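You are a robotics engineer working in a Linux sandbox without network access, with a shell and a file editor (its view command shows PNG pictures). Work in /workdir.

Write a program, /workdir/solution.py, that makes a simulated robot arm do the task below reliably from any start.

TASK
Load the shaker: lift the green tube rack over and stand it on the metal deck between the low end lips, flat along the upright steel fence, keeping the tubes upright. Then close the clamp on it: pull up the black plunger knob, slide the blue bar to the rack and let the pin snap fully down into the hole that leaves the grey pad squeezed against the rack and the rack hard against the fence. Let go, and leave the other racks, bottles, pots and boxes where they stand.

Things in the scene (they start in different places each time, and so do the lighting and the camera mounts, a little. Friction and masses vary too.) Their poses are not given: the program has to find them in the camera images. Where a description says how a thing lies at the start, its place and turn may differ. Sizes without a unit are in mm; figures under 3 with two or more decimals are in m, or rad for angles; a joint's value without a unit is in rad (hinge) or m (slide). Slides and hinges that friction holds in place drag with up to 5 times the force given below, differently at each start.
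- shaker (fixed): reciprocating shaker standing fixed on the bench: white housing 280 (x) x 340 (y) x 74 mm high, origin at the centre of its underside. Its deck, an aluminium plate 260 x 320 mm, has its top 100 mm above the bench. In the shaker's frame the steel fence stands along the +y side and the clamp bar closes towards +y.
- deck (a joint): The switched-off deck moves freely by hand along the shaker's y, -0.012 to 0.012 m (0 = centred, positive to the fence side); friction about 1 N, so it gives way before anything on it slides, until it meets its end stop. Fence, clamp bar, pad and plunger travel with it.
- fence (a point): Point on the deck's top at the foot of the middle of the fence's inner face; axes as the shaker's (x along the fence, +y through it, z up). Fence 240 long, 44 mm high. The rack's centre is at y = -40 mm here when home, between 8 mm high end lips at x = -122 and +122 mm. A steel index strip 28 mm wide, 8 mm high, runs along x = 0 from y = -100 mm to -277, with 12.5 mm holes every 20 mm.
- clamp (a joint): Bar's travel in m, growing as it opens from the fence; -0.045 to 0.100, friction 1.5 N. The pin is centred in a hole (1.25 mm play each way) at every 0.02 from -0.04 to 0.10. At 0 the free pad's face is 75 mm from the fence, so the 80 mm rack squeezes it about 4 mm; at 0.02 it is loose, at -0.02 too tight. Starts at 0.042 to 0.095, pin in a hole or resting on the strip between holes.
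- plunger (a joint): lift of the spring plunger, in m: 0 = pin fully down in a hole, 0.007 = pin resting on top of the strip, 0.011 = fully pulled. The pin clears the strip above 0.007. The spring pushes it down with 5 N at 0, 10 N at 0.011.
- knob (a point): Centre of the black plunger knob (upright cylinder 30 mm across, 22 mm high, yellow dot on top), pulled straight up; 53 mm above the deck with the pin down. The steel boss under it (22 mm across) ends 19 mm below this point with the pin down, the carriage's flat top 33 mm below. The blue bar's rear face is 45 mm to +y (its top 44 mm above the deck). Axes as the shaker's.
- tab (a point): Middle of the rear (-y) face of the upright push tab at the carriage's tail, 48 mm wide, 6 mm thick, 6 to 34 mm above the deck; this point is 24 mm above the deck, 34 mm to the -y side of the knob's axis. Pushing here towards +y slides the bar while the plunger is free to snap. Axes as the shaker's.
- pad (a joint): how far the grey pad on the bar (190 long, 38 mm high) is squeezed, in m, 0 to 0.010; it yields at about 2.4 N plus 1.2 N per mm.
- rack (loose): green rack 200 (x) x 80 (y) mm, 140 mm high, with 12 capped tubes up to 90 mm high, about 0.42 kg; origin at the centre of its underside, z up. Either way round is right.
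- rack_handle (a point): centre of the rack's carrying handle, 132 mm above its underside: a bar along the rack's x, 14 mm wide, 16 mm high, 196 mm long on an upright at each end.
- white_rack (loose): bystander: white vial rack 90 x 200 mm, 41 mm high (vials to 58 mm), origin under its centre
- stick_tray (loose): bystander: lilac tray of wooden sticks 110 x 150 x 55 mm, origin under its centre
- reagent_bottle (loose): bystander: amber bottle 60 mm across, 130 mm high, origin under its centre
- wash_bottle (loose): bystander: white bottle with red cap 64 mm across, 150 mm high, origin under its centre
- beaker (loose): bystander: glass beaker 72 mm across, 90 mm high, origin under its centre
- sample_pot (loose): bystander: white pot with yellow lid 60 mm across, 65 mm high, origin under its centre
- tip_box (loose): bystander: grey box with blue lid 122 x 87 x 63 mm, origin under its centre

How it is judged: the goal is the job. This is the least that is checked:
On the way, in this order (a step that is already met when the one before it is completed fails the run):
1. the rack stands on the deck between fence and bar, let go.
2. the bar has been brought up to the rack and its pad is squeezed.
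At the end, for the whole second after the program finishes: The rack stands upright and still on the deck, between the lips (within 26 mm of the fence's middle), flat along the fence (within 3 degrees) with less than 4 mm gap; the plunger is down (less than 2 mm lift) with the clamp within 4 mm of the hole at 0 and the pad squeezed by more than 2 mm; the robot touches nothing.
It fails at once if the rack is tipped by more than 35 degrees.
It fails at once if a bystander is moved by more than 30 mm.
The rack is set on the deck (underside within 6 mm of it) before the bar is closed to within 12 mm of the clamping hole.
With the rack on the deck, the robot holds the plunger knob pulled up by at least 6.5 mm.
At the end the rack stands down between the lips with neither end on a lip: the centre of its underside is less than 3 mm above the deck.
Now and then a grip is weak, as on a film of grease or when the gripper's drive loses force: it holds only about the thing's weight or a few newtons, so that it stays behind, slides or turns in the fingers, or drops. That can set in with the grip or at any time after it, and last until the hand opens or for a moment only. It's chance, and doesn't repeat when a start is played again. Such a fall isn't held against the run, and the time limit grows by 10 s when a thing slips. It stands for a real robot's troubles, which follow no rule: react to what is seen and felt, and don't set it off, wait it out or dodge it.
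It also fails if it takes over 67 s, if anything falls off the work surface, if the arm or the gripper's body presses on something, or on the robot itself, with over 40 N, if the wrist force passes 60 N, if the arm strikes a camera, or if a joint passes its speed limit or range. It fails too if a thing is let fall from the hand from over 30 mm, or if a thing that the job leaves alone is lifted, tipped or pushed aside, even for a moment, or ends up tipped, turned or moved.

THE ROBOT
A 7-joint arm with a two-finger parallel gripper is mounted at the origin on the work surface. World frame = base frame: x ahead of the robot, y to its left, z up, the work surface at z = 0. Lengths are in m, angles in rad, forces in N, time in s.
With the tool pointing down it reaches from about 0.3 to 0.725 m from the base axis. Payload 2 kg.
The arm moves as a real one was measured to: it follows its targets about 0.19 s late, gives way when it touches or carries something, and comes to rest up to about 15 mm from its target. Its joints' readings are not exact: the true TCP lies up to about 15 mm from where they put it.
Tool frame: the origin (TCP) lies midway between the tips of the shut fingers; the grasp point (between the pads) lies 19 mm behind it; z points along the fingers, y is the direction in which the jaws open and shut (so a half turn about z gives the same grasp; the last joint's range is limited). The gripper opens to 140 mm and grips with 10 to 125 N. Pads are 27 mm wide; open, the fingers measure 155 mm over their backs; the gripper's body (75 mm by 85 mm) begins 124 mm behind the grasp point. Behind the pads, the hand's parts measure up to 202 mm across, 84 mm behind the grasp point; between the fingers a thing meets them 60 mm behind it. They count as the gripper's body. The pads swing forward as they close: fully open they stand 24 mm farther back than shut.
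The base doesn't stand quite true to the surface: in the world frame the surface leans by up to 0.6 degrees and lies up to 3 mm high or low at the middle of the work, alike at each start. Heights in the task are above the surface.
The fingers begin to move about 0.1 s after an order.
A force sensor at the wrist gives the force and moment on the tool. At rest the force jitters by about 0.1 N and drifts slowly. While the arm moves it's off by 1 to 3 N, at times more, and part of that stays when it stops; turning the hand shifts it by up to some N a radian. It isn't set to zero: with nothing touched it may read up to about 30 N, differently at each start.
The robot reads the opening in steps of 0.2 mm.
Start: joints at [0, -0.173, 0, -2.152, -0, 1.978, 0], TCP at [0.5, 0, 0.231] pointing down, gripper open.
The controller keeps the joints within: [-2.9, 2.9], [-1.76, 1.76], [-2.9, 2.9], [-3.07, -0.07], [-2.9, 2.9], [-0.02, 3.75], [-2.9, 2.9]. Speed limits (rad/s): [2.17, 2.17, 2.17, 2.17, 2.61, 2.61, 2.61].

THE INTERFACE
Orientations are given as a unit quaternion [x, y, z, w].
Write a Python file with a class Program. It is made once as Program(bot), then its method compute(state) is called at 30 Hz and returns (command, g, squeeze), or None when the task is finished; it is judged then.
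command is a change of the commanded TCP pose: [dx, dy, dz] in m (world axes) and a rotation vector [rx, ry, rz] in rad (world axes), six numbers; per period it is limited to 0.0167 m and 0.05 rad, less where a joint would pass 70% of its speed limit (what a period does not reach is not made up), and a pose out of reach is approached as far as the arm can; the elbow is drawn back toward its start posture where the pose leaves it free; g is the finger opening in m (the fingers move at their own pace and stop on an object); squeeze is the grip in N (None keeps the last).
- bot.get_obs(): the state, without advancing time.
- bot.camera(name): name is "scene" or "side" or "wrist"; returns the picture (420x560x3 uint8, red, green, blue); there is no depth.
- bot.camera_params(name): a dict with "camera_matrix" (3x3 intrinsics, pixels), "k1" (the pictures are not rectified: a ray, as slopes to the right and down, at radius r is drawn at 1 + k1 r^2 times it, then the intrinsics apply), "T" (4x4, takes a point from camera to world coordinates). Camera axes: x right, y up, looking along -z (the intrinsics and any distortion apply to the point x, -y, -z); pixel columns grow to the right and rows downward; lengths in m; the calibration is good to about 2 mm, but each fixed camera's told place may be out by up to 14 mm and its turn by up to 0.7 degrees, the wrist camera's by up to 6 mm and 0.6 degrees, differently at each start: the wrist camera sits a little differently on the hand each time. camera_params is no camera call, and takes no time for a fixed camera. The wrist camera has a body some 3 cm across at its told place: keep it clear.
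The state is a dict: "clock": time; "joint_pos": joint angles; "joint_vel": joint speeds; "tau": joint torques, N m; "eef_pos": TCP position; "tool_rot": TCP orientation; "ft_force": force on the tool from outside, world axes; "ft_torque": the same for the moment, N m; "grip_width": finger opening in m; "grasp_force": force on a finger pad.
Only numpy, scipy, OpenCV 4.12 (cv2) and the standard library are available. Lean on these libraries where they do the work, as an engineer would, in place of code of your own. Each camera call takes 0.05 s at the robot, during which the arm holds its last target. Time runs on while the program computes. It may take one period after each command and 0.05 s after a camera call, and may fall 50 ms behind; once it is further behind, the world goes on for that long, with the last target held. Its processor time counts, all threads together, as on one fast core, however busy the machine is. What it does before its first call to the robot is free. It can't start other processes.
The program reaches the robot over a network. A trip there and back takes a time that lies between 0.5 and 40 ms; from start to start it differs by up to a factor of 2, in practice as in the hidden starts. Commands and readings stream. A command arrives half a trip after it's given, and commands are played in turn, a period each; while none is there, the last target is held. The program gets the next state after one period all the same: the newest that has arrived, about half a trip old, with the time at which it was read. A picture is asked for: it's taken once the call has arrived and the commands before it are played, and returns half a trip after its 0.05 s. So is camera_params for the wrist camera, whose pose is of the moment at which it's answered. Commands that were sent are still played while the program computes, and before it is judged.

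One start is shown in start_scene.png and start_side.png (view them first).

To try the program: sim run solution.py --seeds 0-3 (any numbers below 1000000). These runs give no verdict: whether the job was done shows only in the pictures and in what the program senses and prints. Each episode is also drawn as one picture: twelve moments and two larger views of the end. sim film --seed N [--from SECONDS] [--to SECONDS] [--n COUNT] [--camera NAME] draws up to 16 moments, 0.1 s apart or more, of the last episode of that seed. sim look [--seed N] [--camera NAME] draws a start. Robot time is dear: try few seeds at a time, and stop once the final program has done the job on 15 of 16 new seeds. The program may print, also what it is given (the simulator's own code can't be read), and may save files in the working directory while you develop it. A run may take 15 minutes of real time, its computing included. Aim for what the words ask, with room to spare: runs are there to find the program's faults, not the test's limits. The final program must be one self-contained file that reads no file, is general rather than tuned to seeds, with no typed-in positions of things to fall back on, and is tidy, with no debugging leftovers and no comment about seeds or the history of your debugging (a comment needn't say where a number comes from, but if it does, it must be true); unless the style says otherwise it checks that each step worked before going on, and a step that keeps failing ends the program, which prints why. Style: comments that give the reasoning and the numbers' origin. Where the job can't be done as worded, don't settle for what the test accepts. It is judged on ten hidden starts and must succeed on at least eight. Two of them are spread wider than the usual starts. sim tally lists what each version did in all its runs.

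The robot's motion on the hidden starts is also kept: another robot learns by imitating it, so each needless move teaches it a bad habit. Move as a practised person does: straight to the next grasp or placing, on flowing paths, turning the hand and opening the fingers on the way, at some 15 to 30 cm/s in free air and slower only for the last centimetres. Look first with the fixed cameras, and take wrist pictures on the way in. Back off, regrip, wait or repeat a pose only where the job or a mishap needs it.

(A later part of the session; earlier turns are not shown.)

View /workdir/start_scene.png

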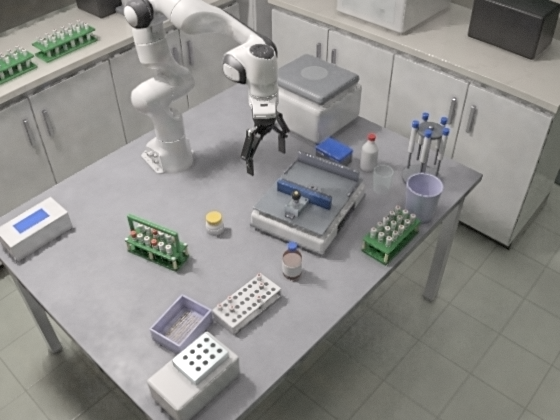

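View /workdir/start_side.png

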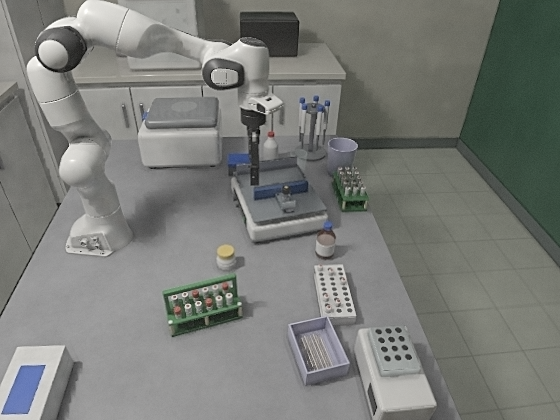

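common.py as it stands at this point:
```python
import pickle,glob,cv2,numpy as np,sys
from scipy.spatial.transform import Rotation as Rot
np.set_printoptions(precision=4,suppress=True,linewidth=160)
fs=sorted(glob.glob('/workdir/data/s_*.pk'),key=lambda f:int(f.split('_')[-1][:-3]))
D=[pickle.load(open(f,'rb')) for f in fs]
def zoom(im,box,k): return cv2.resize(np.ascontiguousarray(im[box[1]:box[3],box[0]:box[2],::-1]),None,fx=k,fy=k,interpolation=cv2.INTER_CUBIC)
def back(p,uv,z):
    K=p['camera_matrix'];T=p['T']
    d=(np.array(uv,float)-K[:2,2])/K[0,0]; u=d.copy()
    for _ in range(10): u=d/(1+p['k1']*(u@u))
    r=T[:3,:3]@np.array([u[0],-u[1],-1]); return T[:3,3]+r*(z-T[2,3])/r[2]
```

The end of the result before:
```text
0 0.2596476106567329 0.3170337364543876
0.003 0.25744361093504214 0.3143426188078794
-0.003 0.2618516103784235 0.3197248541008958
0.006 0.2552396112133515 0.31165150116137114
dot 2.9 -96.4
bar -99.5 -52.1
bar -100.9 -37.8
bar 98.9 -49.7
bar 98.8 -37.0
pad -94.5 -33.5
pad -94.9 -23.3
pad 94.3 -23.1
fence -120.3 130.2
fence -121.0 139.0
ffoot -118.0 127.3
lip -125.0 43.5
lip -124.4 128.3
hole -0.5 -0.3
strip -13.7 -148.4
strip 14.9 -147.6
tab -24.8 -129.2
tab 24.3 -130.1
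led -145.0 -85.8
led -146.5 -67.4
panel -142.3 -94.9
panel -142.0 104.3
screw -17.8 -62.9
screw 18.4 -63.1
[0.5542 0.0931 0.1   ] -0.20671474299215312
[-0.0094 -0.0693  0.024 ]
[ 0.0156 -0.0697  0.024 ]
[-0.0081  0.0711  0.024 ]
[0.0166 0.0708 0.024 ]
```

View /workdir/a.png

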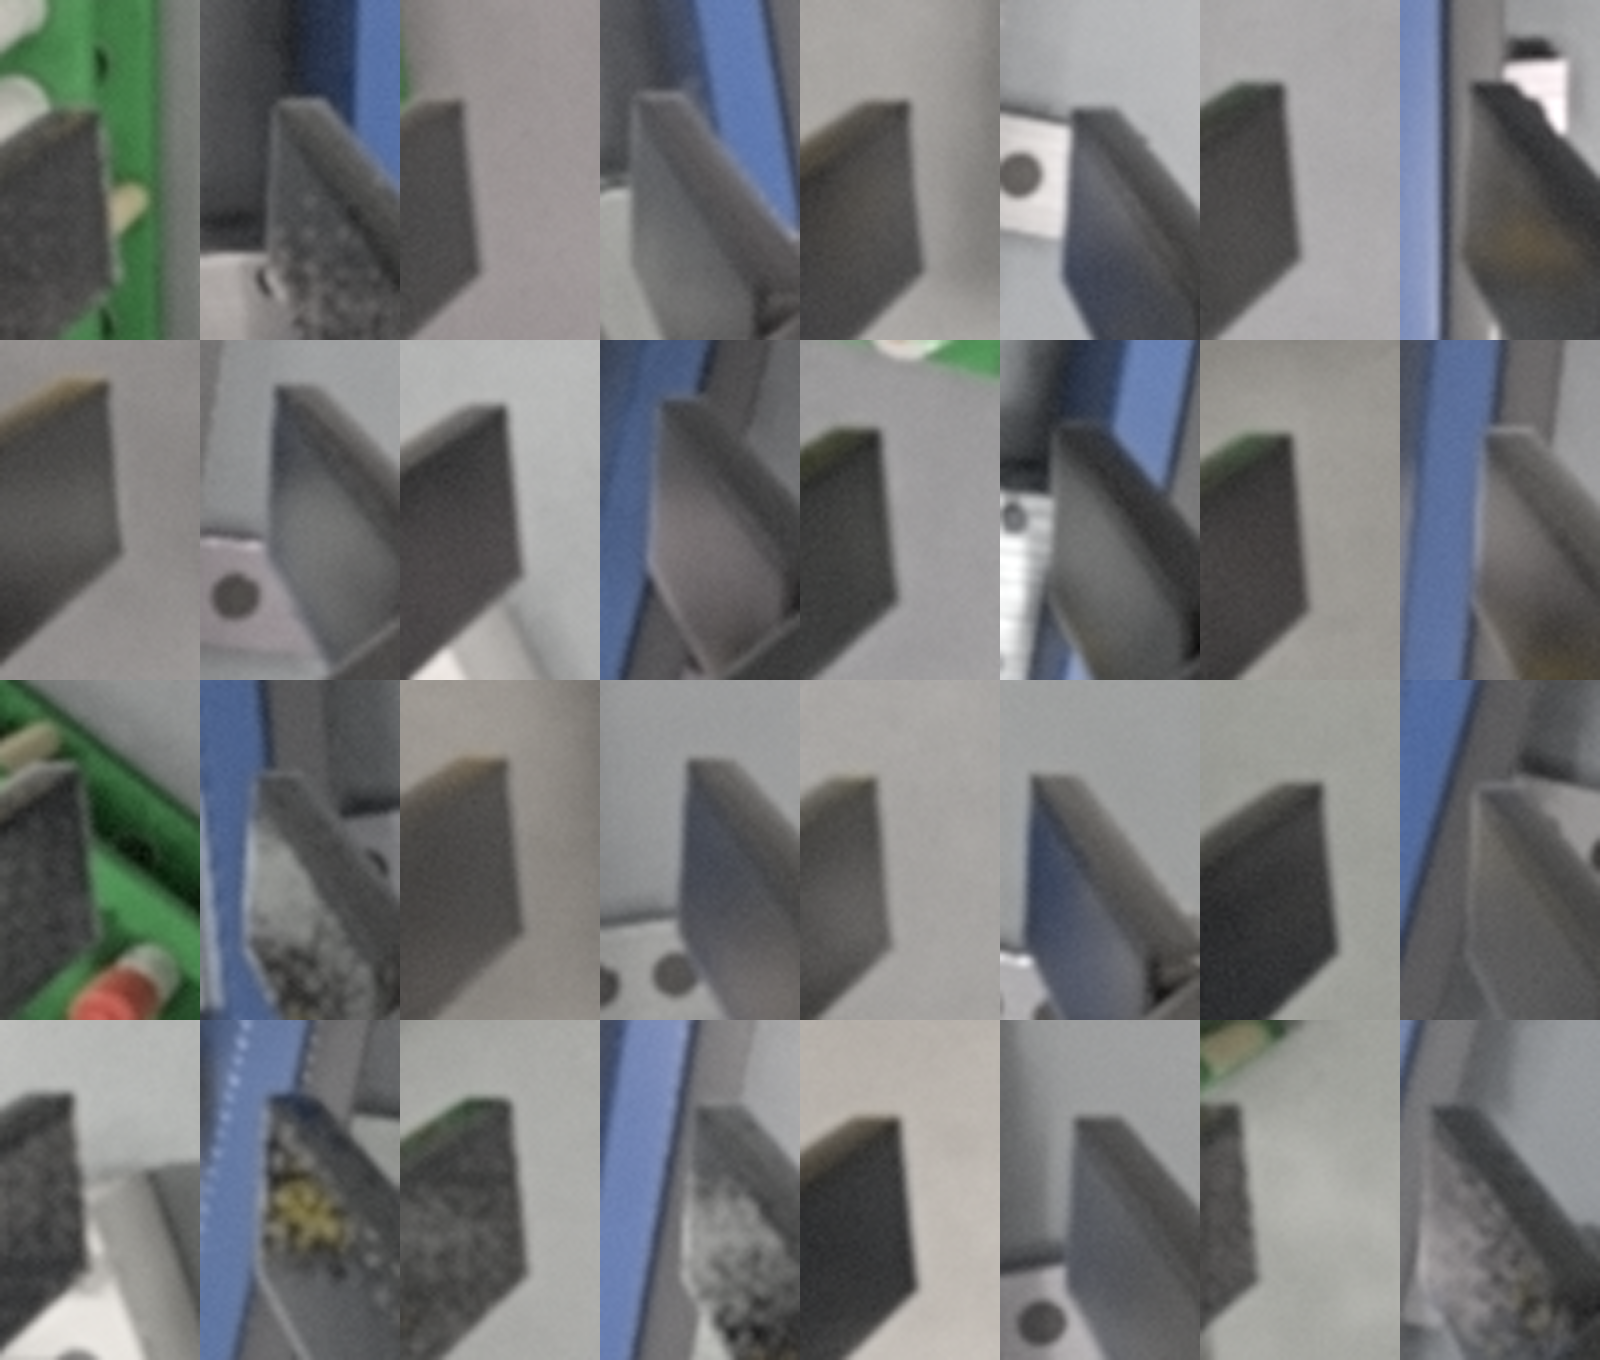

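```bash
cd /workdir; cat > vis.py <<'E'
import itertools
import cv2
import numpy as np
from scipy.optimize import least_squares, minimize
from scipy.spatial.transform import Rotation

def rot_z(a):
    c, s = np.cos(a), np.sin(a)
    return np.array([[c, -s, 0], [s, c, 0], [0, 0, 1.0]])

def place(points, pose):
    return np.asarray(points) @ rot_z(pose[3]).T + pose[:3]

def wrap(a, period=2*np.pi):
    return (a + period / 2) % period - period / 2

def box(xs, ys, zs):
    return np.array(list(itertools.product(xs, ys, zs)), float)

class View:
    def __init__(self, image, params, T=None):
        self.image = image
        K = params["camera_matrix"]
        self.f, self.c, self.k1 = np.diag(K)[:2], K[:2, 2], params["k1"]
        T = params["T"] if T is None else T
        self.R, self.t = T[:3, :3] * [1, -1, -1], T[:3, 3]

    def project(self, points):
        p = (points - self.t) @ self.R
        s = p[..., :2] / np.maximum(p[..., 2:], 1e-3)
        r2 = np.minimum((s * s).sum(-1, keepdims=True), 1.5)
        return s * (1 + self.k1 * r2) * self.f + self.c

    def on_plane(self, pixels, z):
        d = s = (np.asarray(pixels, float) - self.c) / self.f
        for _ in range(6):
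            s = d / (1 + self.k1 * (s * s).sum(-1, keepdims=True))
        ray = np.concatenate([s, np.ones_like(s[..., :1])], -1) @ self.R.T
        return self.t + ray * (z - self.t[2]) / ray[..., 2:]

    def mask(self, colour):
        lo, hi = COLOURS[colour]
        return cv2.inRange(cv2.cvtColor(self.image, cv2.COLOR_RGB2HSV), lo, hi)

COLOURS = {"green": ((45, 80, 35), (85, 255, 255)), "blue": ((100, 90, 40), (125, 255, 255)), "yellow": ((15, 80, 110), (35, 255, 255))}
RACK_HULL = np.vstack([box((-.1, .1), (-.04, .04), (0, .048)), box((-.098, .098), (-.007, .007), (.14,))])
BAR_HULL = box((-.1, .1), (-.007, .007), (.012, .044))

def silhouettes(view, colour, model, z):
    mask = cv2.morphologyEx(view.mask(colour), cv2.MORPH_CLOSE, np.ones((3, 3), np.uint8))
    found = []
    for contour in cv2.findContours(mask, cv2.RETR_EXTERNAL, cv2.CHAIN_APPROX_SIMPLE)[0]:
        hull = cv2.convexHull(contour).astype(np.float32)
        m = cv2.moments(hull)
        if m["m00"] < 60:
            continue
        centre = view.on_plane([m["m10"] / m["m00"], m["m01"] / m["m00"]], z + model[:, 2].mean())
        if not (0.2 < np.hypot(*centre[:2]) < 0.9 and centre[0]>0):
            continue
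        def misfit(p):
            drawn = cv2.convexHull(view.project(place(model, [p[0], p[1], z, p[2]])).astype(np.float32))
            shared = cv2.intersectConvexConvex(drawn, hull)[0]
            return 1 - shared / (cv2.contourArea(drawn) + m["m00"] - shared)
        start = min(([*centre[:2], a] for a in np.linspace(0, np.pi, 18, endpoint=False)), key=misfit)
        if misfit(start) > 0.7: continue
        fit = minimize(misfit, start, method="Nelder-Mead", options=dict(initial_simplex=start + np.vstack([np.zeros(3), np.diag([.01, .01, .1])]), xatol=2e-3, fatol=3e-3))
        found.append((fit.fun, np.array([fit.x[0], fit.x[1], z, wrap(fit.x[2],np.pi)])))
    return sorted(found, key=lambda f: f[0])
E
python3 - <<'E'
from common import *
from vis import *
import time
np.set_printoptions(precision=3)
for i,d in enumerate(D):
    t=time.time()
    for col,M,z in (('green',RACK_HULL,0),('blue',BAR_HULL,.1)):
      for c in ('scene','side'):
        print(i,col,c,[(round(a,2),b) for a,b in silhouettes(View(*d[c]),col,M,z)[:3]])
    print(time.time()-t)
E
```

```text
0 green scene []
0 green side []
0 blue scene []
0 blue side []
0.05010581016540527
1 green scene []
1 green side []
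1 blue scene [(np.float64(0.51), array([ 0.022, -0.575,  0.1  , -1.5  ])), (np.float64(0.56), array([0.495, 0.352, 0.1  , 0.216])), (np.float64(0.64), array([ 0.571,  0.145,  0.1  , -0.089]))]
1 blue side [(np.float64(0.64), array([0.557, 0.132, 0.1  , 0.681])), (np.float64(0.68), array([0.508, 0.343, 0.1  , 0.544]))]
0.12288403511047363
2 green scene [(np.float64(0.52), array([ 0.53 , -0.299,  0.   , -0.426]))]
2 green side [(np.float64(0.57), array([ 0.554, -0.271,  0.   , -0.679]))]
2 blue scene [(np.float64(0.38), array([ 0.528,  0.079,  0.1  , -0.306])), (np.float64(0.5), array([ 0.007, -0.556,  0.1  , -1.519])), (np.float64(0.55), array([0.485, 0.336, 0.1  , 0.047]))]
2 blue side []
0.10255742073059082
3 green scene []
3 green side []
3 blue scene [(np.float64(0.11), array([0.54 , 0.075, 0.1  , 0.015])), (np.float64(0.5), array([0.477, 0.28 , 0.1  , 0.162])), (np.float64(0.52), array([ 0.02 , -0.581,  0.1  , -1.508]))]
3 blue side []
0.09026002883911133
4 green scene []
4 green side []
4 blue scene [(np.float64(0.32), array([ 0.571,  0.045,  0.1  , -0.182])), (np.float64(0.49), array([-0.003, -0.585,  0.1  , -1.512])), (np.float64(0.52), array([0.491, 0.322, 0.1  , 0.155]))]
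4 blue side []
0.07223248481750488
5 green scene []
5 green side []
5 blue scene [(np.float64(0.56), array([0.461, 0.379, 0.1  , 0.181]))]
5 blue side [(np.float64(0.62), array([ 0.408,  0.365,  0.1  , -0.927]))]
0.06941390037536621
6 green scene []
6 green side []
6 blue scene [(np.float64(0.42), array([ 0.551,  0.141,  0.1  , -0.276])), (np.float64(0.52), array([ 0.464,  0.376,  0.1  , -0.159]))]
6 blue side [(np.float64(0.61), array([0.447, 0.339, 0.1  , 1.051]))]
0.07575535774230957
7 green scene []
7 green side [(np.float64(0.35), array([ 0.44 , -0.191,  0.   , -1.358])), (np.float64(0.51), array([0.891, 0.209, 0.   , 1.536]))]
7 blue scene [(np.float64(0.56), array([0.487, 0.342, 0.1  , 0.584])), (np.float64(0.67), array([ 0.003, -0.577,  0.1  , -1.318]))]
7 blue side [(np.float64(0.6), array([0.489, 0.365, 0.1  , 1.022]))]
0.11423206329345703
8 green scene []
8 green side []
8 blue scene [(np.float64(0.53), array([0.516, 0.296, 0.1  , 0.229])), (np.float64(0.56), array([ 0.045, -0.581,  0.1  , -1.462]))]
8 blue side []
0.0655214786529541
9 green scene []
9 green side []
9 blue scene [(np.float64(0.51), array([ 0.003, -0.562,  0.1  , -1.494])), (np.float64(0.6), array([0.53 , 0.34 , 0.1  , 0.489])), (np.float64(0.69), array([ 0.586,  0.088,  0.1  , -0.177]))]
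9 blue side []
0.08100128173828125
10 green scene []
10 green side []
10 blue scene [(np.float64(0.54), array([ 0.017, -0.553,  0.1  , -1.478])), (np.float64(0.57), array([0.496, 0.334, 0.1  , 0.09 ]))]
10 blue side [(np.float64(0.65), array([ 0.408,  0.353,  0.1  , -0.845]))]
0.05656099319458008
11 green scene [(np.float64(0.57), array([ 0.378, -0.303,  0.   , -0.592]))]
11 green side []
11 blue scene [(np.float64(0.15), array([ 0.523,  0.067,  0.1  , -0.252])), (np.float64(0.56), array([0.457, 0.32 , 0.1  , 0.211]))]
11 blue side []
0.062154293060302734
12 green scene []
12 green side []
12 blue scene [(np.float64(0.46), array([ 0.548,  0.081,  0.1  , -0.242])), (np.float64(0.5), array([ 0.041, -0.578,  0.1  , -1.54 ])), (np.float64(0.54), array([0.506, 0.329, 0.1  , 0.033]))]
12 blue side [(np.float64(0.64), array([0.42 , 0.359, 0.1  , 1.307]))]
0.10780978202819824
13 green scene [(np.float64(0.54), array([ 0.437, -0.2  ,  0.   , -0.619]))]
13 green side []
13 blue scene [(np.float64(0.24), array([ 0.588,  0.08 ,  0.1  , -0.189])), (np.float64(0.5), array([ 0.022, -0.57 ,  0.1  ,  1.56 ])), (np.float64(0.54), array([0.507, 0.351, 0.1  , 0.218]))]
13 blue side []
0.08443975448608398
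14 green scene []
14 green side [(np.float64(0.42), array([ 0.418, -0.384,  0.   ,  1.161]))]
14 blue scene [(np.float64(0.49), array([ 0.004, -0.564,  0.1  , -1.51 ])), (np.float64(0.56), array([0.475, 0.379, 0.1  , 0.675])), (np.float64(0.65), array([ 0.576,  0.109,  0.1  , -0.193]))]
14 blue side [(np.float64(0.59), array([0.476, 0.346, 0.1  , 0.892])), (np.float64(0.62), array([0.571, 0.066, 0.1  , 0.589]))]
0.14101672172546387
15 green scene []
15 green side []
15 blue scene [(np.float64(0.11), array([ 0.564,  0.086,  0.1  , -0.262])), (np.float64(0.46), array([ 0.018, -0.564,  0.1  , -1.567])), (np.float64(0.59), array([0.397, 0.261, 0.1  , 0.177]))]
15 blue side [(np.float64(0.55), array([0.412, 0.213, 0.1  , 0.15 ])), (np.float64(0.66), array([ 0.552,  0.078,  0.1  , -0.416])), (np.float64(0.67), array([ 0.436,  0.105,  0.1  , -0.389]))]
0.15806317329406738
```

```bash
cd /workdir; python3 - <<'E'
from common import *
from vis import *
out=[]
for i in (0,3,5,10):
  row=[]
  for c in ('scene','side'):
    v=View(*D[i][c]); im=v.image.copy()//2; im[v.mask('green')>0]=(0,255,0); im[v.mask('blue')>0]=(0,100,255); row.append(zoom(im,(80,100,480,380),2))
  out.append(np.hstack(row))
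cv2.imwrite('a.png',np.vstack(out))
a=cv2.convexHull(np.float32([[0,0],[10,0],[10,10],[0,10]]));print(cv2.intersectConvexConvex(a,a+1)[0])
E
```

View /workdir/a.png

```text
81.0
```

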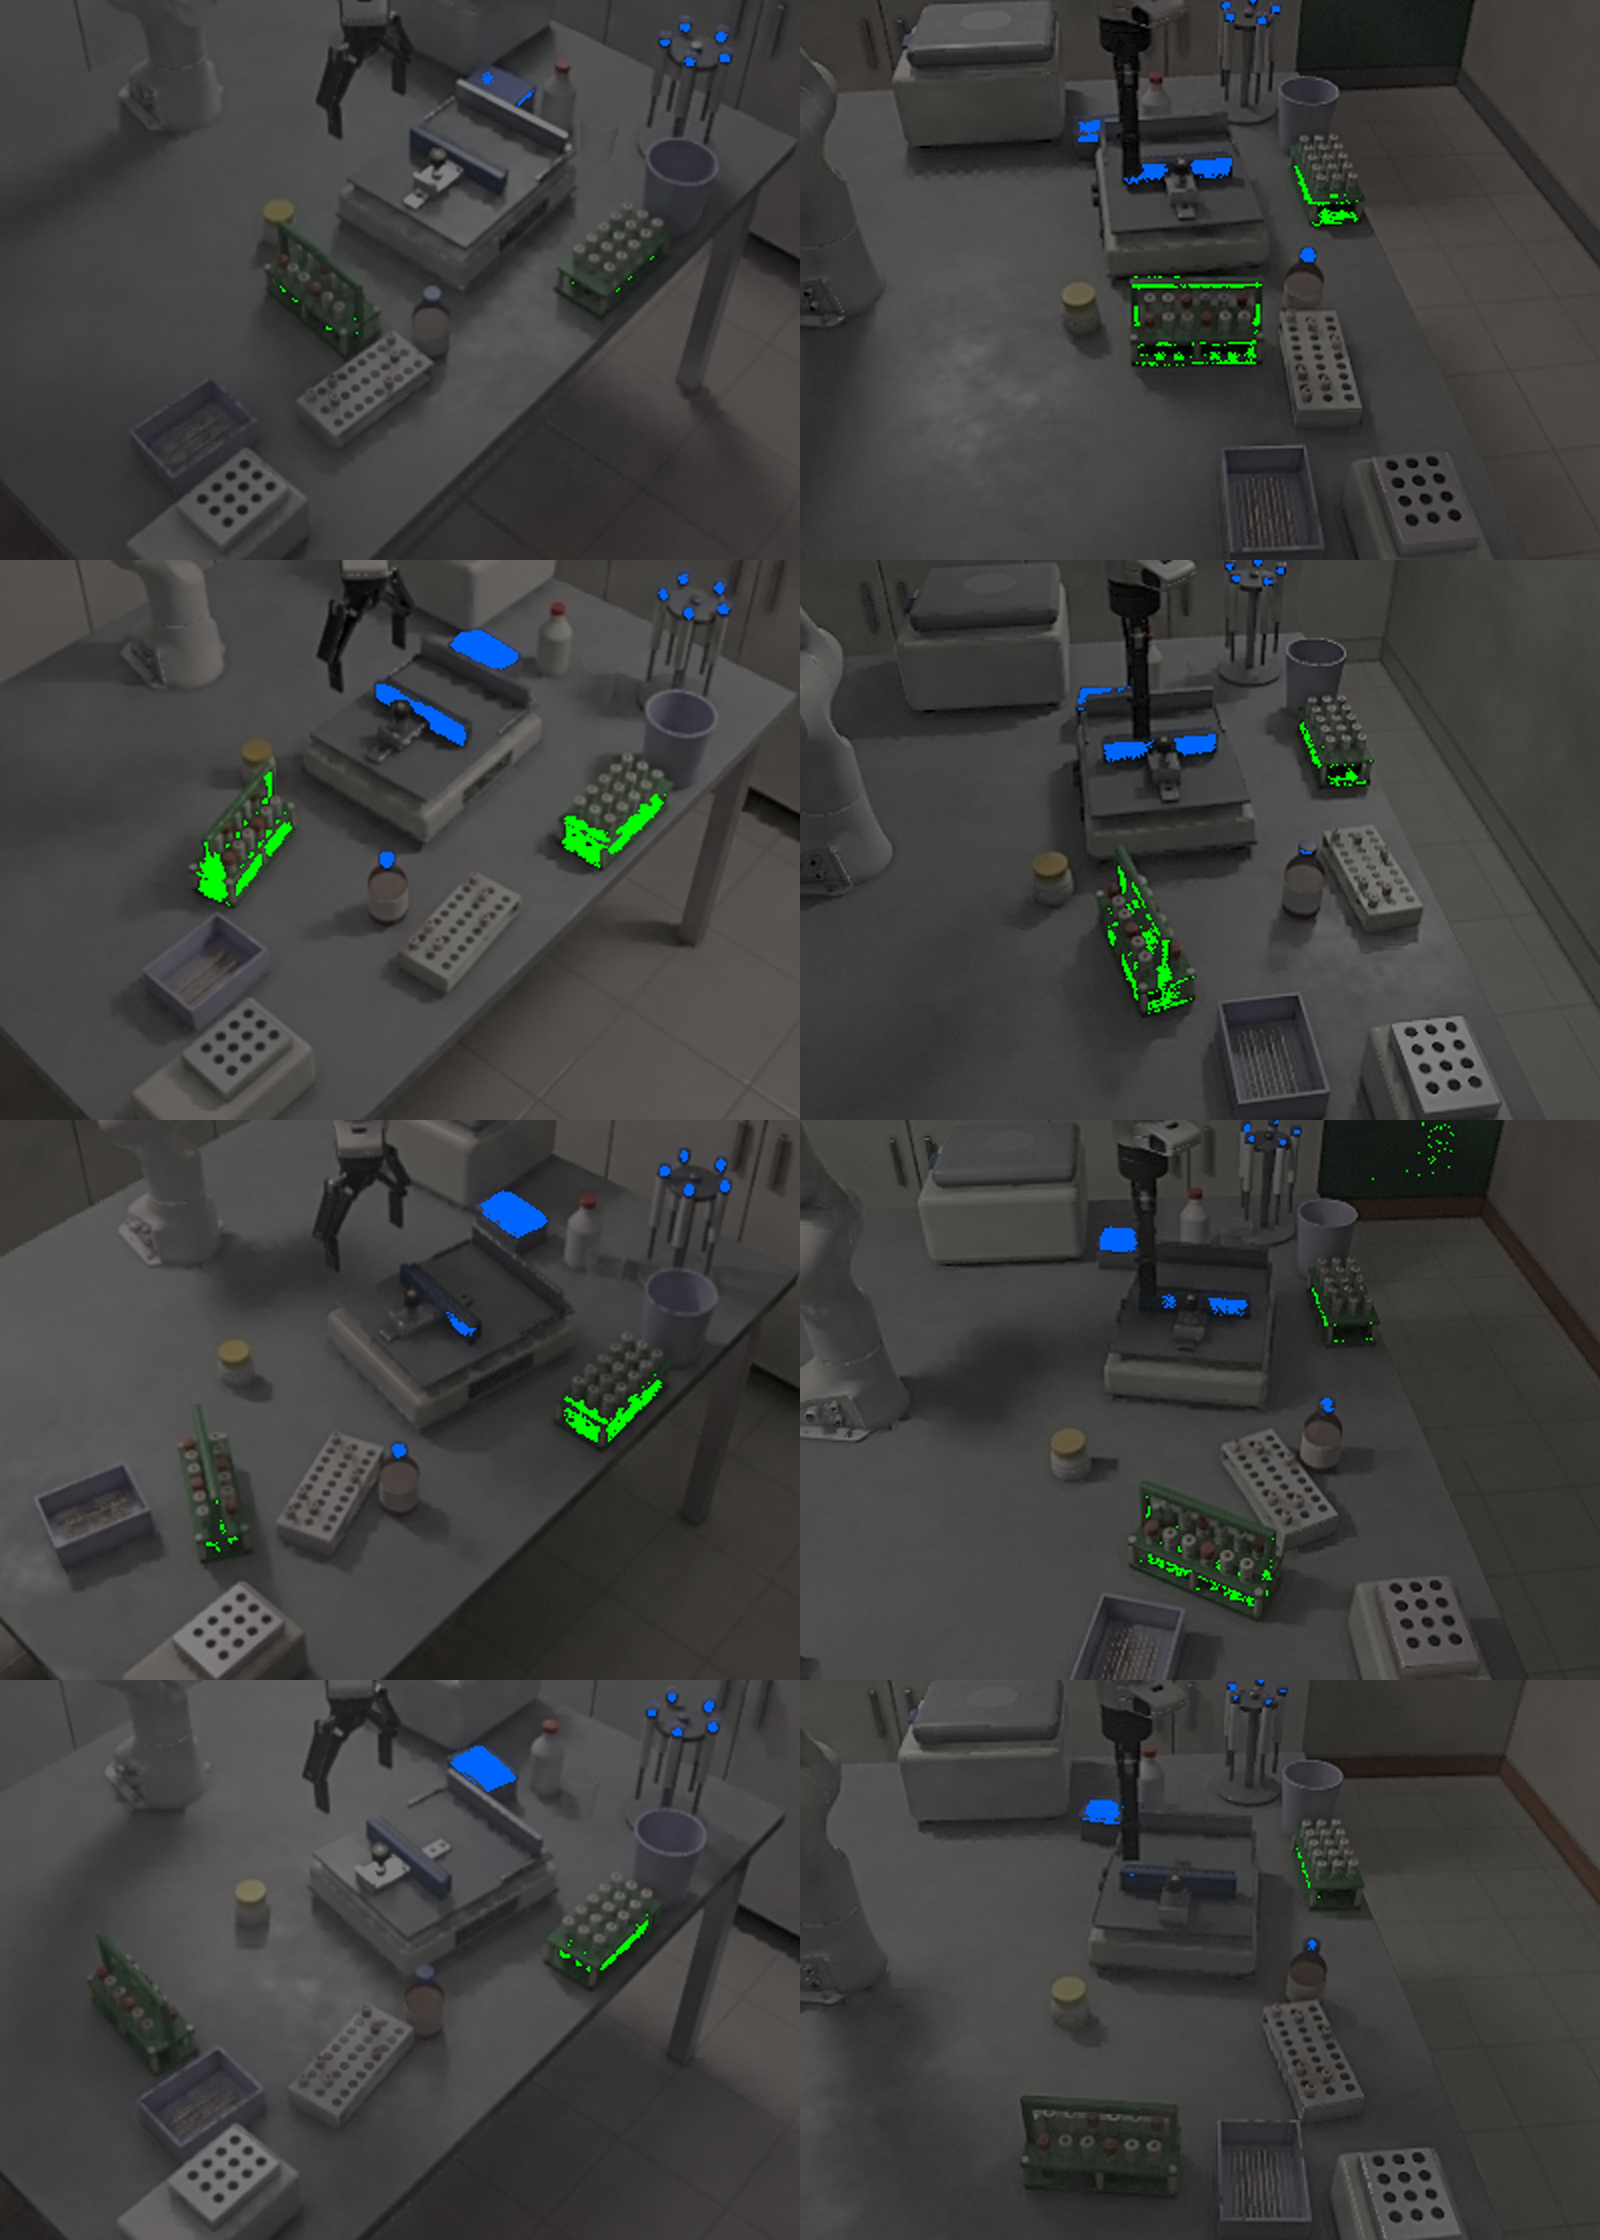

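```bash
cd /workdir; python3 - <<'E'
from common import *
from vis import *
out=[]
print(D[0]['scene'][0][225:262:3,238], D[0]['scene'][0].dtype,cv2.cvtColor(D[0]['scene'][0],cv2.COLOR_RGB2HSV)[225:262:3,238])
for i in (0,5,10,14):
  row=[]
  for c in ('scene','side'):
    a=D[i][c][0].astype(float); a*=a.mean()/np.median(a.reshape(-1,3),0)
    g=(a[...,1]-np.maximum(a[...,0],a[...,2]))/(a[...,1]+30); b=(a[...,2]-np.maximum(a[...,0],a[...,1]))/(a[...,2]+30)
    im=D[i][c][0]//2; im[g>.06]=(0,150,0);im[g>.10]=(0,255,0); im[b>.10]=(0,50,150);im[b>.15]=(0,100,255); row.append(zoom(im,(80,100,480,380),2))
  out.append(np.hstack(row))
cv2.imwrite('a.png',np.vstack(out))
E
```

View /workdir/a.png

```text
[[ 88 109  90]
 [ 67  87  67]
 [101 107  95]
 [ 92  92  81]
 [ 85  94  79]
 [101  96  81]
 [140 107  97]
 [ 77  55  47]
 [ 79  79  69]
 [ 79  95  78]
 [ 84 106  86]
 [ 47  64  48]
 [ 50  64  51]] uint8 [[ 63  49 109]
 [ 60  59  87]
 [ 45  29 107]
 [ 30  30  92]
 [ 48  41  94]
 [ 23  50 101]
 [  7  78 140]
 [  8  99  77]
 [ 30  32  79]
 [ 58  46  95]
 [ 63  53 106]
 [ 62  68  64]
 [ 62  56  64]]
```

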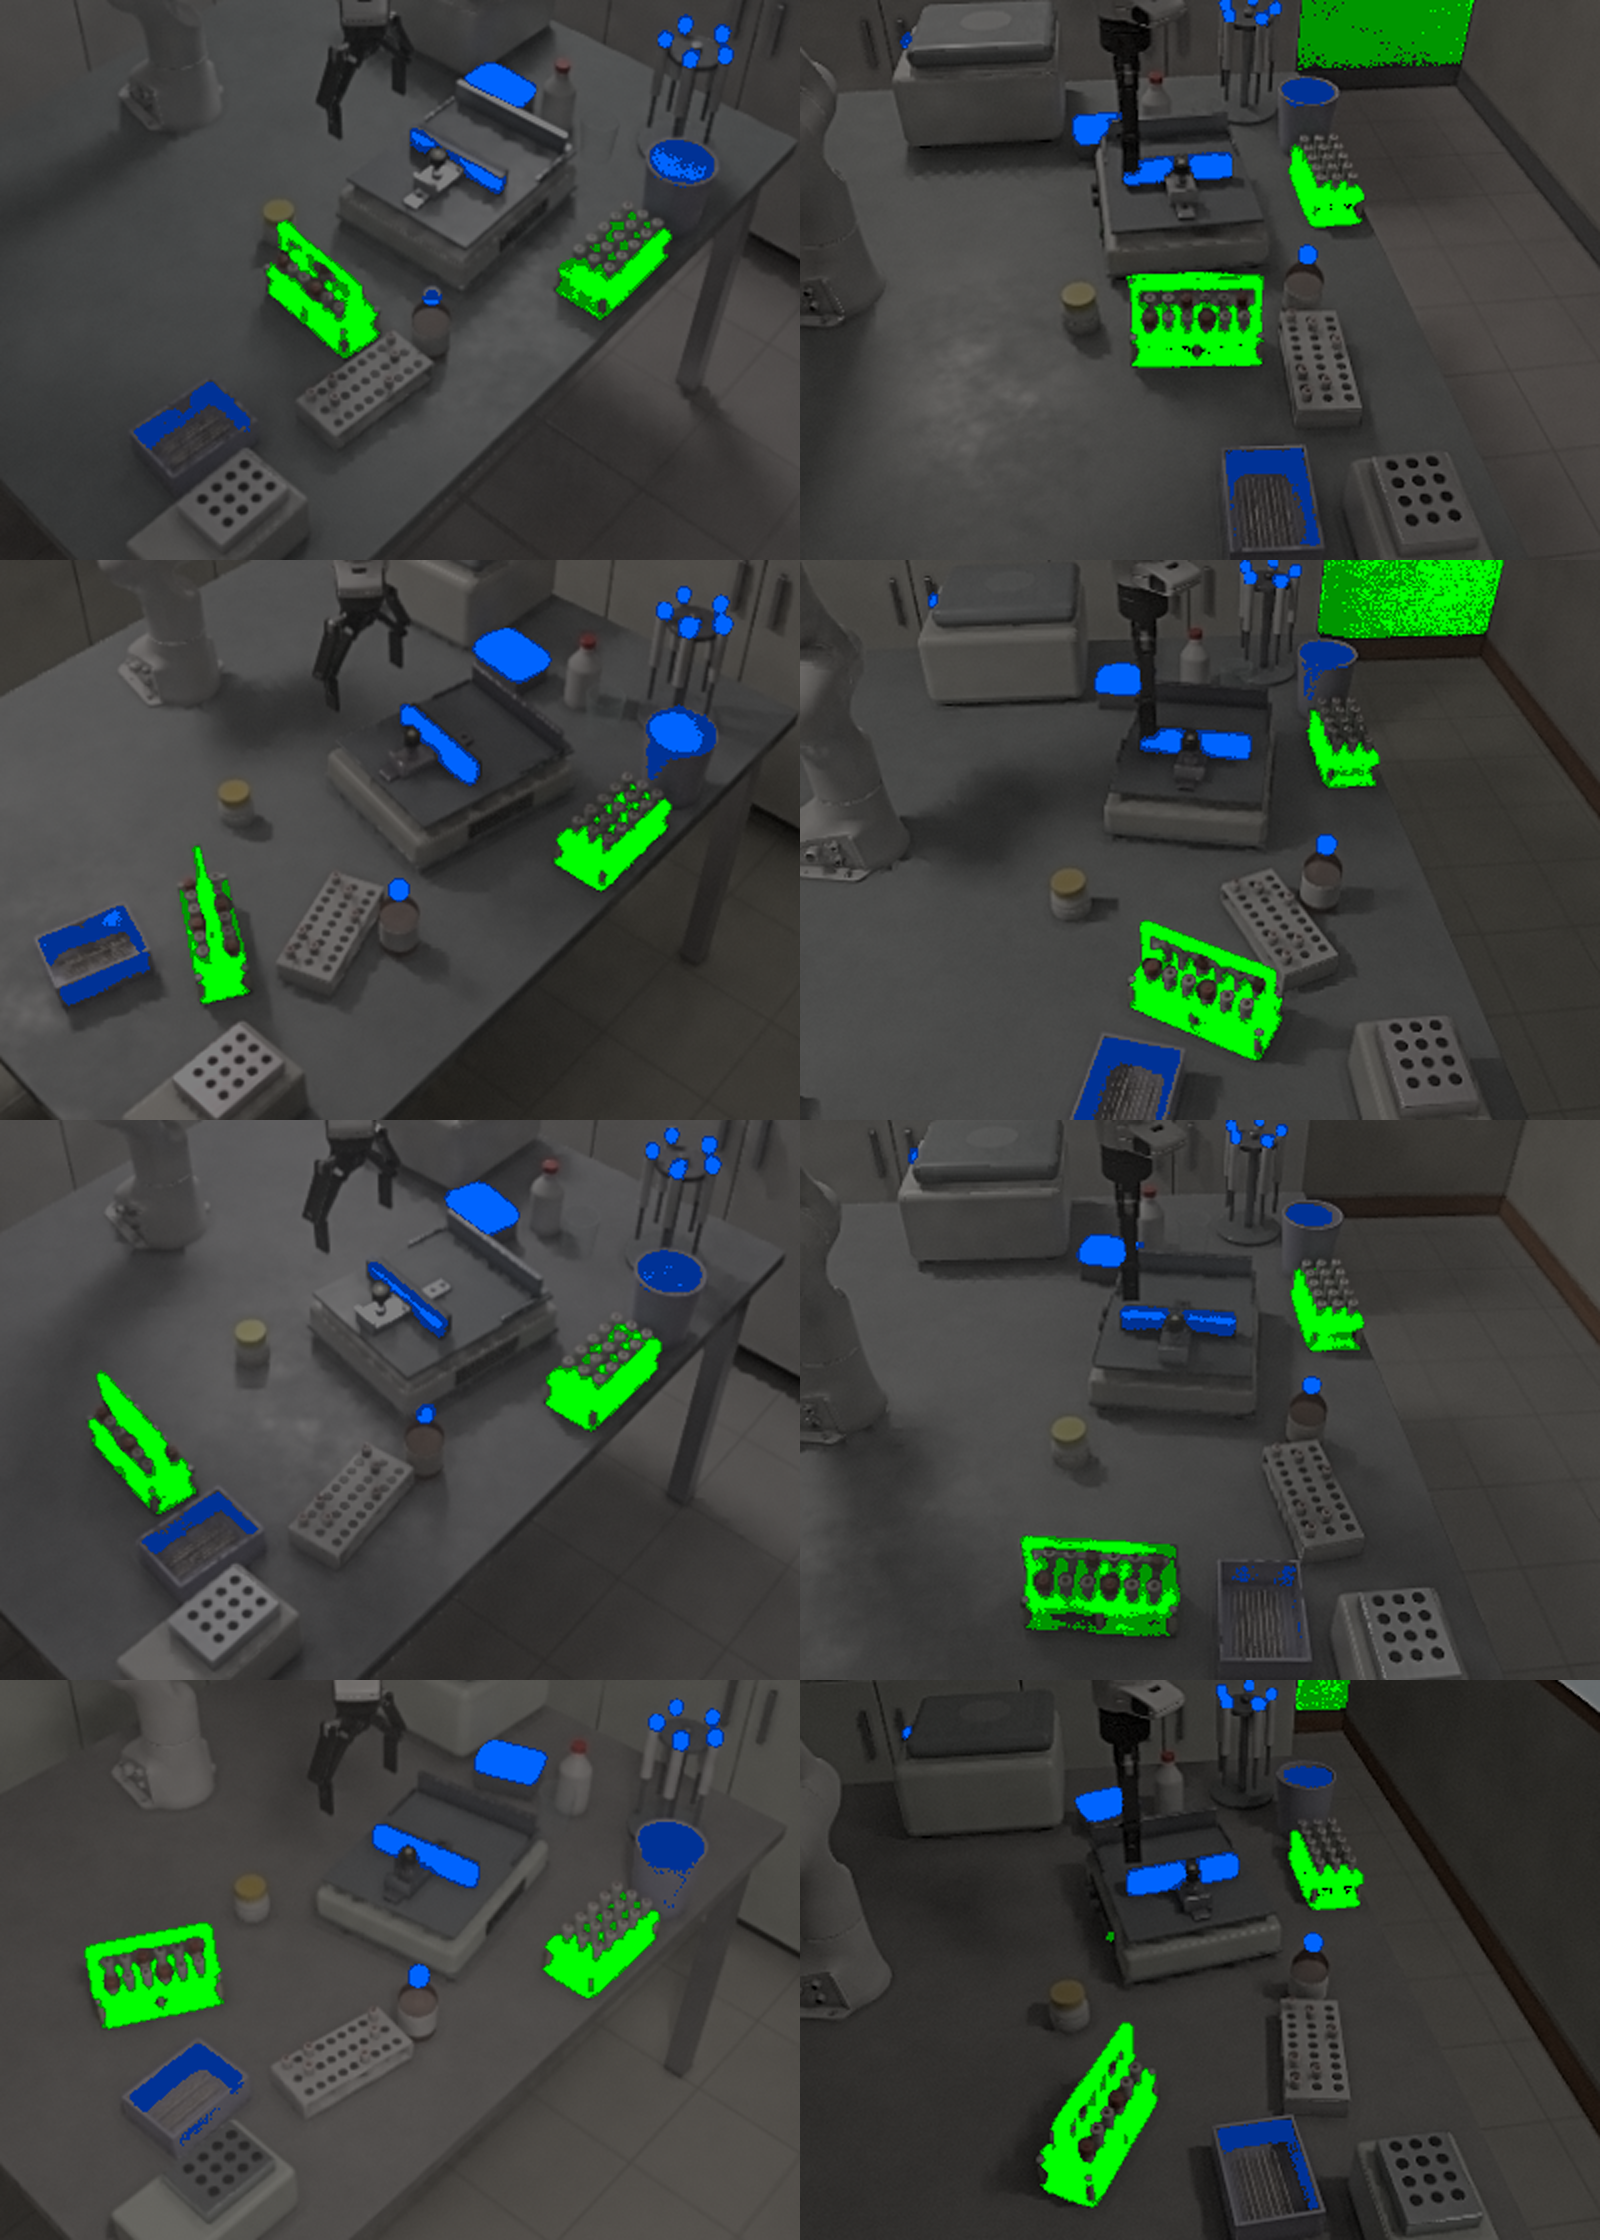

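```bash
cd /workdir; python3 - <<'E'
s=open('vis.py').read()
a=s.index('    def mask(');b=s.index('RACK_HULL =')
s=s[:a]+'''    def excess(self, colour):
        grey = np.median(self.image[::8, ::8].reshape(-1, 3), axis=0) + 1
        r, g, b = cv2.split(self.image.astype(np.float32) * (grey.mean() / grey).astype(np.float32))
        high, low = {"red": (r, np.maximum(g, b)), "green": (g, np.maximum(r, b)),
                     "blue": (b, np.maximum(r, g)), "yellow": (np.minimum(r, g), b)}[colour]
        return (high - low) / (high + 30)

'''+s[b:]
s=s.replace('view.mask(colour), cv2.MORPH_CLOSE, np.ones((3, 3), np.uint8)','(view.excess(colour)>(.065 if colour=="green" else .09)).astype(np.uint8), cv2.MORPH_CLOSE, np.ones((3, 3) if colour=="green" else (7,19), np.uint8)')
open('vis.py','w').write(s)
E
cat > t1.py <<'E'
from common import *
from vis import *
import time
np.set_printoptions(precision=3)
for i,d in enumerate(D):
    t=time.time()
    for col,M,z in (('green',RACK_HULL,0),('blue',BAR_HULL,.1)):
      for c in ('scene','side'):
        print(i,col,c,*['%.2f %s'%(a,b) for a,b in silhouettes(View(*d[c]),col,M,z)[:2]])
print(time.time()-t)
E
python3 t1.py
```

```text
0 green scene 0.03 [ 0.56  -0.171  0.    -0.126]
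0 green side 0.04 [ 0.574 -0.191  0.    -0.114] 0.35 [ 0.861  0.172  0.    -1.526]
0 blue scene 0.10 [0.566 0.158 0.1   0.004] 0.51 [0.455 0.382 0.1   0.204]
0 blue side 0.28 [0.58  0.123 0.1   0.129] 0.54 [0.46  0.321 0.1   0.918]
1 green scene 0.08 [ 0.555 -0.296  0.    -1.452]
1 green side 0.04 [ 0.547 -0.307  0.    -1.481] 0.35 [ 0.868  0.148  0.    -1.52 ]
1 blue scene 0.28 [0.571 0.137 0.1   0.177] 0.43 [ 0.021 -0.603  0.1    1.308]
1 blue side 0.28 [0.567 0.117 0.1   0.291] 0.57 [0.489 0.338 0.1   0.692]
2 green scene 0.06 [ 0.533 -0.306  0.    -0.224]
2 green side 0.05 [ 0.55  -0.315  0.    -0.227] 0.36 [ 0.885  0.194  0.    -1.519]
2 blue scene 0.26 [ 0.531  0.081  0.1   -0.192] 0.47 [ 0.01  -0.561  0.1    1.546]
2 blue side 0.09 [ 0.542  0.063  0.1   -0.229] 0.50 [0.508 0.312 0.1   0.524]
3 green scene 0.06 [ 0.484 -0.283  0.    -1.259]
3 green side 0.05 [ 0.485 -0.278  0.    -1.311] 0.38 [ 0.875  0.159  0.    -1.547]
3 blue scene 0.30 [0.546 0.079 0.1   0.039] 0.47 [ 0.023 -0.585  0.1    1.563]
3 blue side 0.27 [0.546 0.071 0.1   0.098] 0.47 [0.491 0.264 0.1   0.509]
4 green scene 0.04 [ 0.502 -0.397  0.    -1.488]
4 green side 0.11 [ 0.503 -0.38   0.    -1.511] 0.36 [ 0.869  0.19   0.    -1.517]
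4 blue scene 0.29 [ 0.566  0.056  0.1   -0.109] 0.64 [0.494 0.317 0.1   0.375]
4 blue side 0.29 [ 0.566  0.074  0.1   -0.086] 0.55 [ 0.629 -0.43   0.1   -0.9  ]
5 green scene 0.12 [ 0.533 -0.392  0.    -0.545] 0.33 [0.87  0.195 0.    1.546]
5 green side 0.06 [ 0.548 -0.4    0.    -0.573] 0.39 [ 0.862  0.171  0.    -1.54 ]
5 blue scene 0.31 [ 0.56   0.099  0.1   -0.179] 0.65 [0.469 0.375 0.1   0.318]
5 blue side 0.27 [ 0.571  0.081  0.1   -0.161] 0.60 [0.461 0.358 0.1   0.872]
6 green scene 0.05 [ 0.448 -0.17   0.     1.287]
6 green side 0.05 [ 0.454 -0.18   0.     1.303] 0.36 [ 0.861  0.189  0.    -1.524]
6 blue scene 0.28 [ 0.559  0.133  0.1   -0.146] 0.52 [0.474 0.347 0.1   0.422]
6 blue side 0.25 [ 0.55   0.124  0.1   -0.16 ] 0.57 [0.456 0.333 0.1   0.843]
7 green scene 0.06 [ 0.425 -0.212  0.    -1.108]
7 green side 0.06 [ 0.435 -0.197  0.    -1.167] 0.36 [ 0.882  0.184  0.    -1.504]
7 blue scene 0.26 [ 0.566  0.096  0.1   -0.081] 0.43 [ 0.013 -0.609  0.1    1.366]
7 blue side 0.24 [ 0.573  0.111  0.1   -0.023] 0.52 [ 0.449  0.336  0.1   -0.246]
8 green scene 0.06 [ 0.6   -0.219  0.     0.813]
8 green side 0.05 [ 0.567 -0.221  0.     0.89 ] 0.36 [ 0.868  0.146  0.    -1.511]
8 blue scene 0.37 [0.594 0.075 0.1   0.151] 0.48 [ 0.052 -0.588  0.1    1.527]
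8 blue side 0.25 [0.557 0.078 0.1   0.186] 0.54 [0.478 0.309 0.1   0.656]
9 green scene 0.05 [ 0.565 -0.357  0.    -0.182]
9 green side 0.07 [ 0.559 -0.363  0.    -0.186] 0.35 [ 0.856  0.187  0.    -1.517]
9 blue scene 0.18 [0.582 0.078 0.1   0.089] 0.46 [ 0.006 -0.584  0.1    1.426]
9 blue side 0.22 [0.579 0.069 0.1   0.156] 0.55 [0.484 0.331 0.1   0.51 ]
10 green scene 0.06 [ 0.449 -0.412  0.    -0.16 ]
10 green side 0.08 [ 0.44  -0.409  0.    -0.095] 0.35 [ 0.869  0.203  0.    -1.499]
10 blue scene 0.12 [ 0.59   0.06   0.1   -0.206] 0.46 [ 0.02  -0.575  0.1    1.389]
10 blue side 0.19 [ 0.572  0.073  0.1   -0.179] 0.52 [0.49  0.326 0.1   0.341]
11 green scene 0.07 [ 0.395 -0.292  0.    -0.894]
11 green side 0.05 [ 0.41  -0.268  0.    -0.948] 0.35 [ 0.874  0.186  0.    -1.496]
11 blue scene 0.34 [ 0.518  0.071  0.1   -0.192] 0.58 [0.465 0.319 0.1   0.265]
11 blue side 0.29 [ 0.53   0.094  0.1   -0.205] 0.56 [0.461 0.346 0.1   0.922]
12 green scene 0.06 [ 0.531 -0.469  0.     0.235]
12 green side 0.03 [ 0.501 -0.452  0.     0.278] 0.37 [ 0.854  0.186  0.    -1.512]
12 blue scene 0.28 [ 0.566  0.078  0.1   -0.191] 0.48 [ 0.044 -0.583  0.1    1.515]
12 blue side 0.32 [ 0.522  0.097  0.1   -0.125] 0.53 [0.444 0.34  0.1   0.941]
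13 green scene 0.08 [ 0.435 -0.213  0.    -0.46 ]
13 green side 0.05 [ 0.418 -0.204  0.    -0.492] 0.36 [ 0.864  0.182  0.    -1.548]
13 blue scene 0.28 [ 0.587  0.084  0.1   -0.125] 0.47 [ 0.022 -0.575  0.1    1.548]
13 blue side 0.22 [ 0.567  0.089  0.1   -0.11 ] 0.59 [0.473 0.367 0.1   0.921]
14 green scene 0.04 [ 0.411 -0.368  0.     1.051]
14 green side 0.05 [ 0.418 -0.39   0.     1.07 ] 0.36 [ 0.86   0.16   0.    -1.517]
14 blue scene 0.32 [0.579 0.087 0.1   0.198] 0.44 [ 0.002 -0.59   0.1    1.294]
14 blue side 0.33 [0.579 0.051 0.1   0.231] 0.59 [0.467 0.344 0.1   0.947]
15 green scene 0.04 [ 0.472 -0.239  0.     0.551]
15 green side 0.03 [ 0.465 -0.249  0.     0.569] 0.37 [ 0.865  0.163  0.    -1.509]
15 blue scene 0.35 [ 0.567  0.085  0.1   -0.205] 0.46 [ 0.015 -0.587  0.1    1.329]
15 blue side
0.14771652221679688
```

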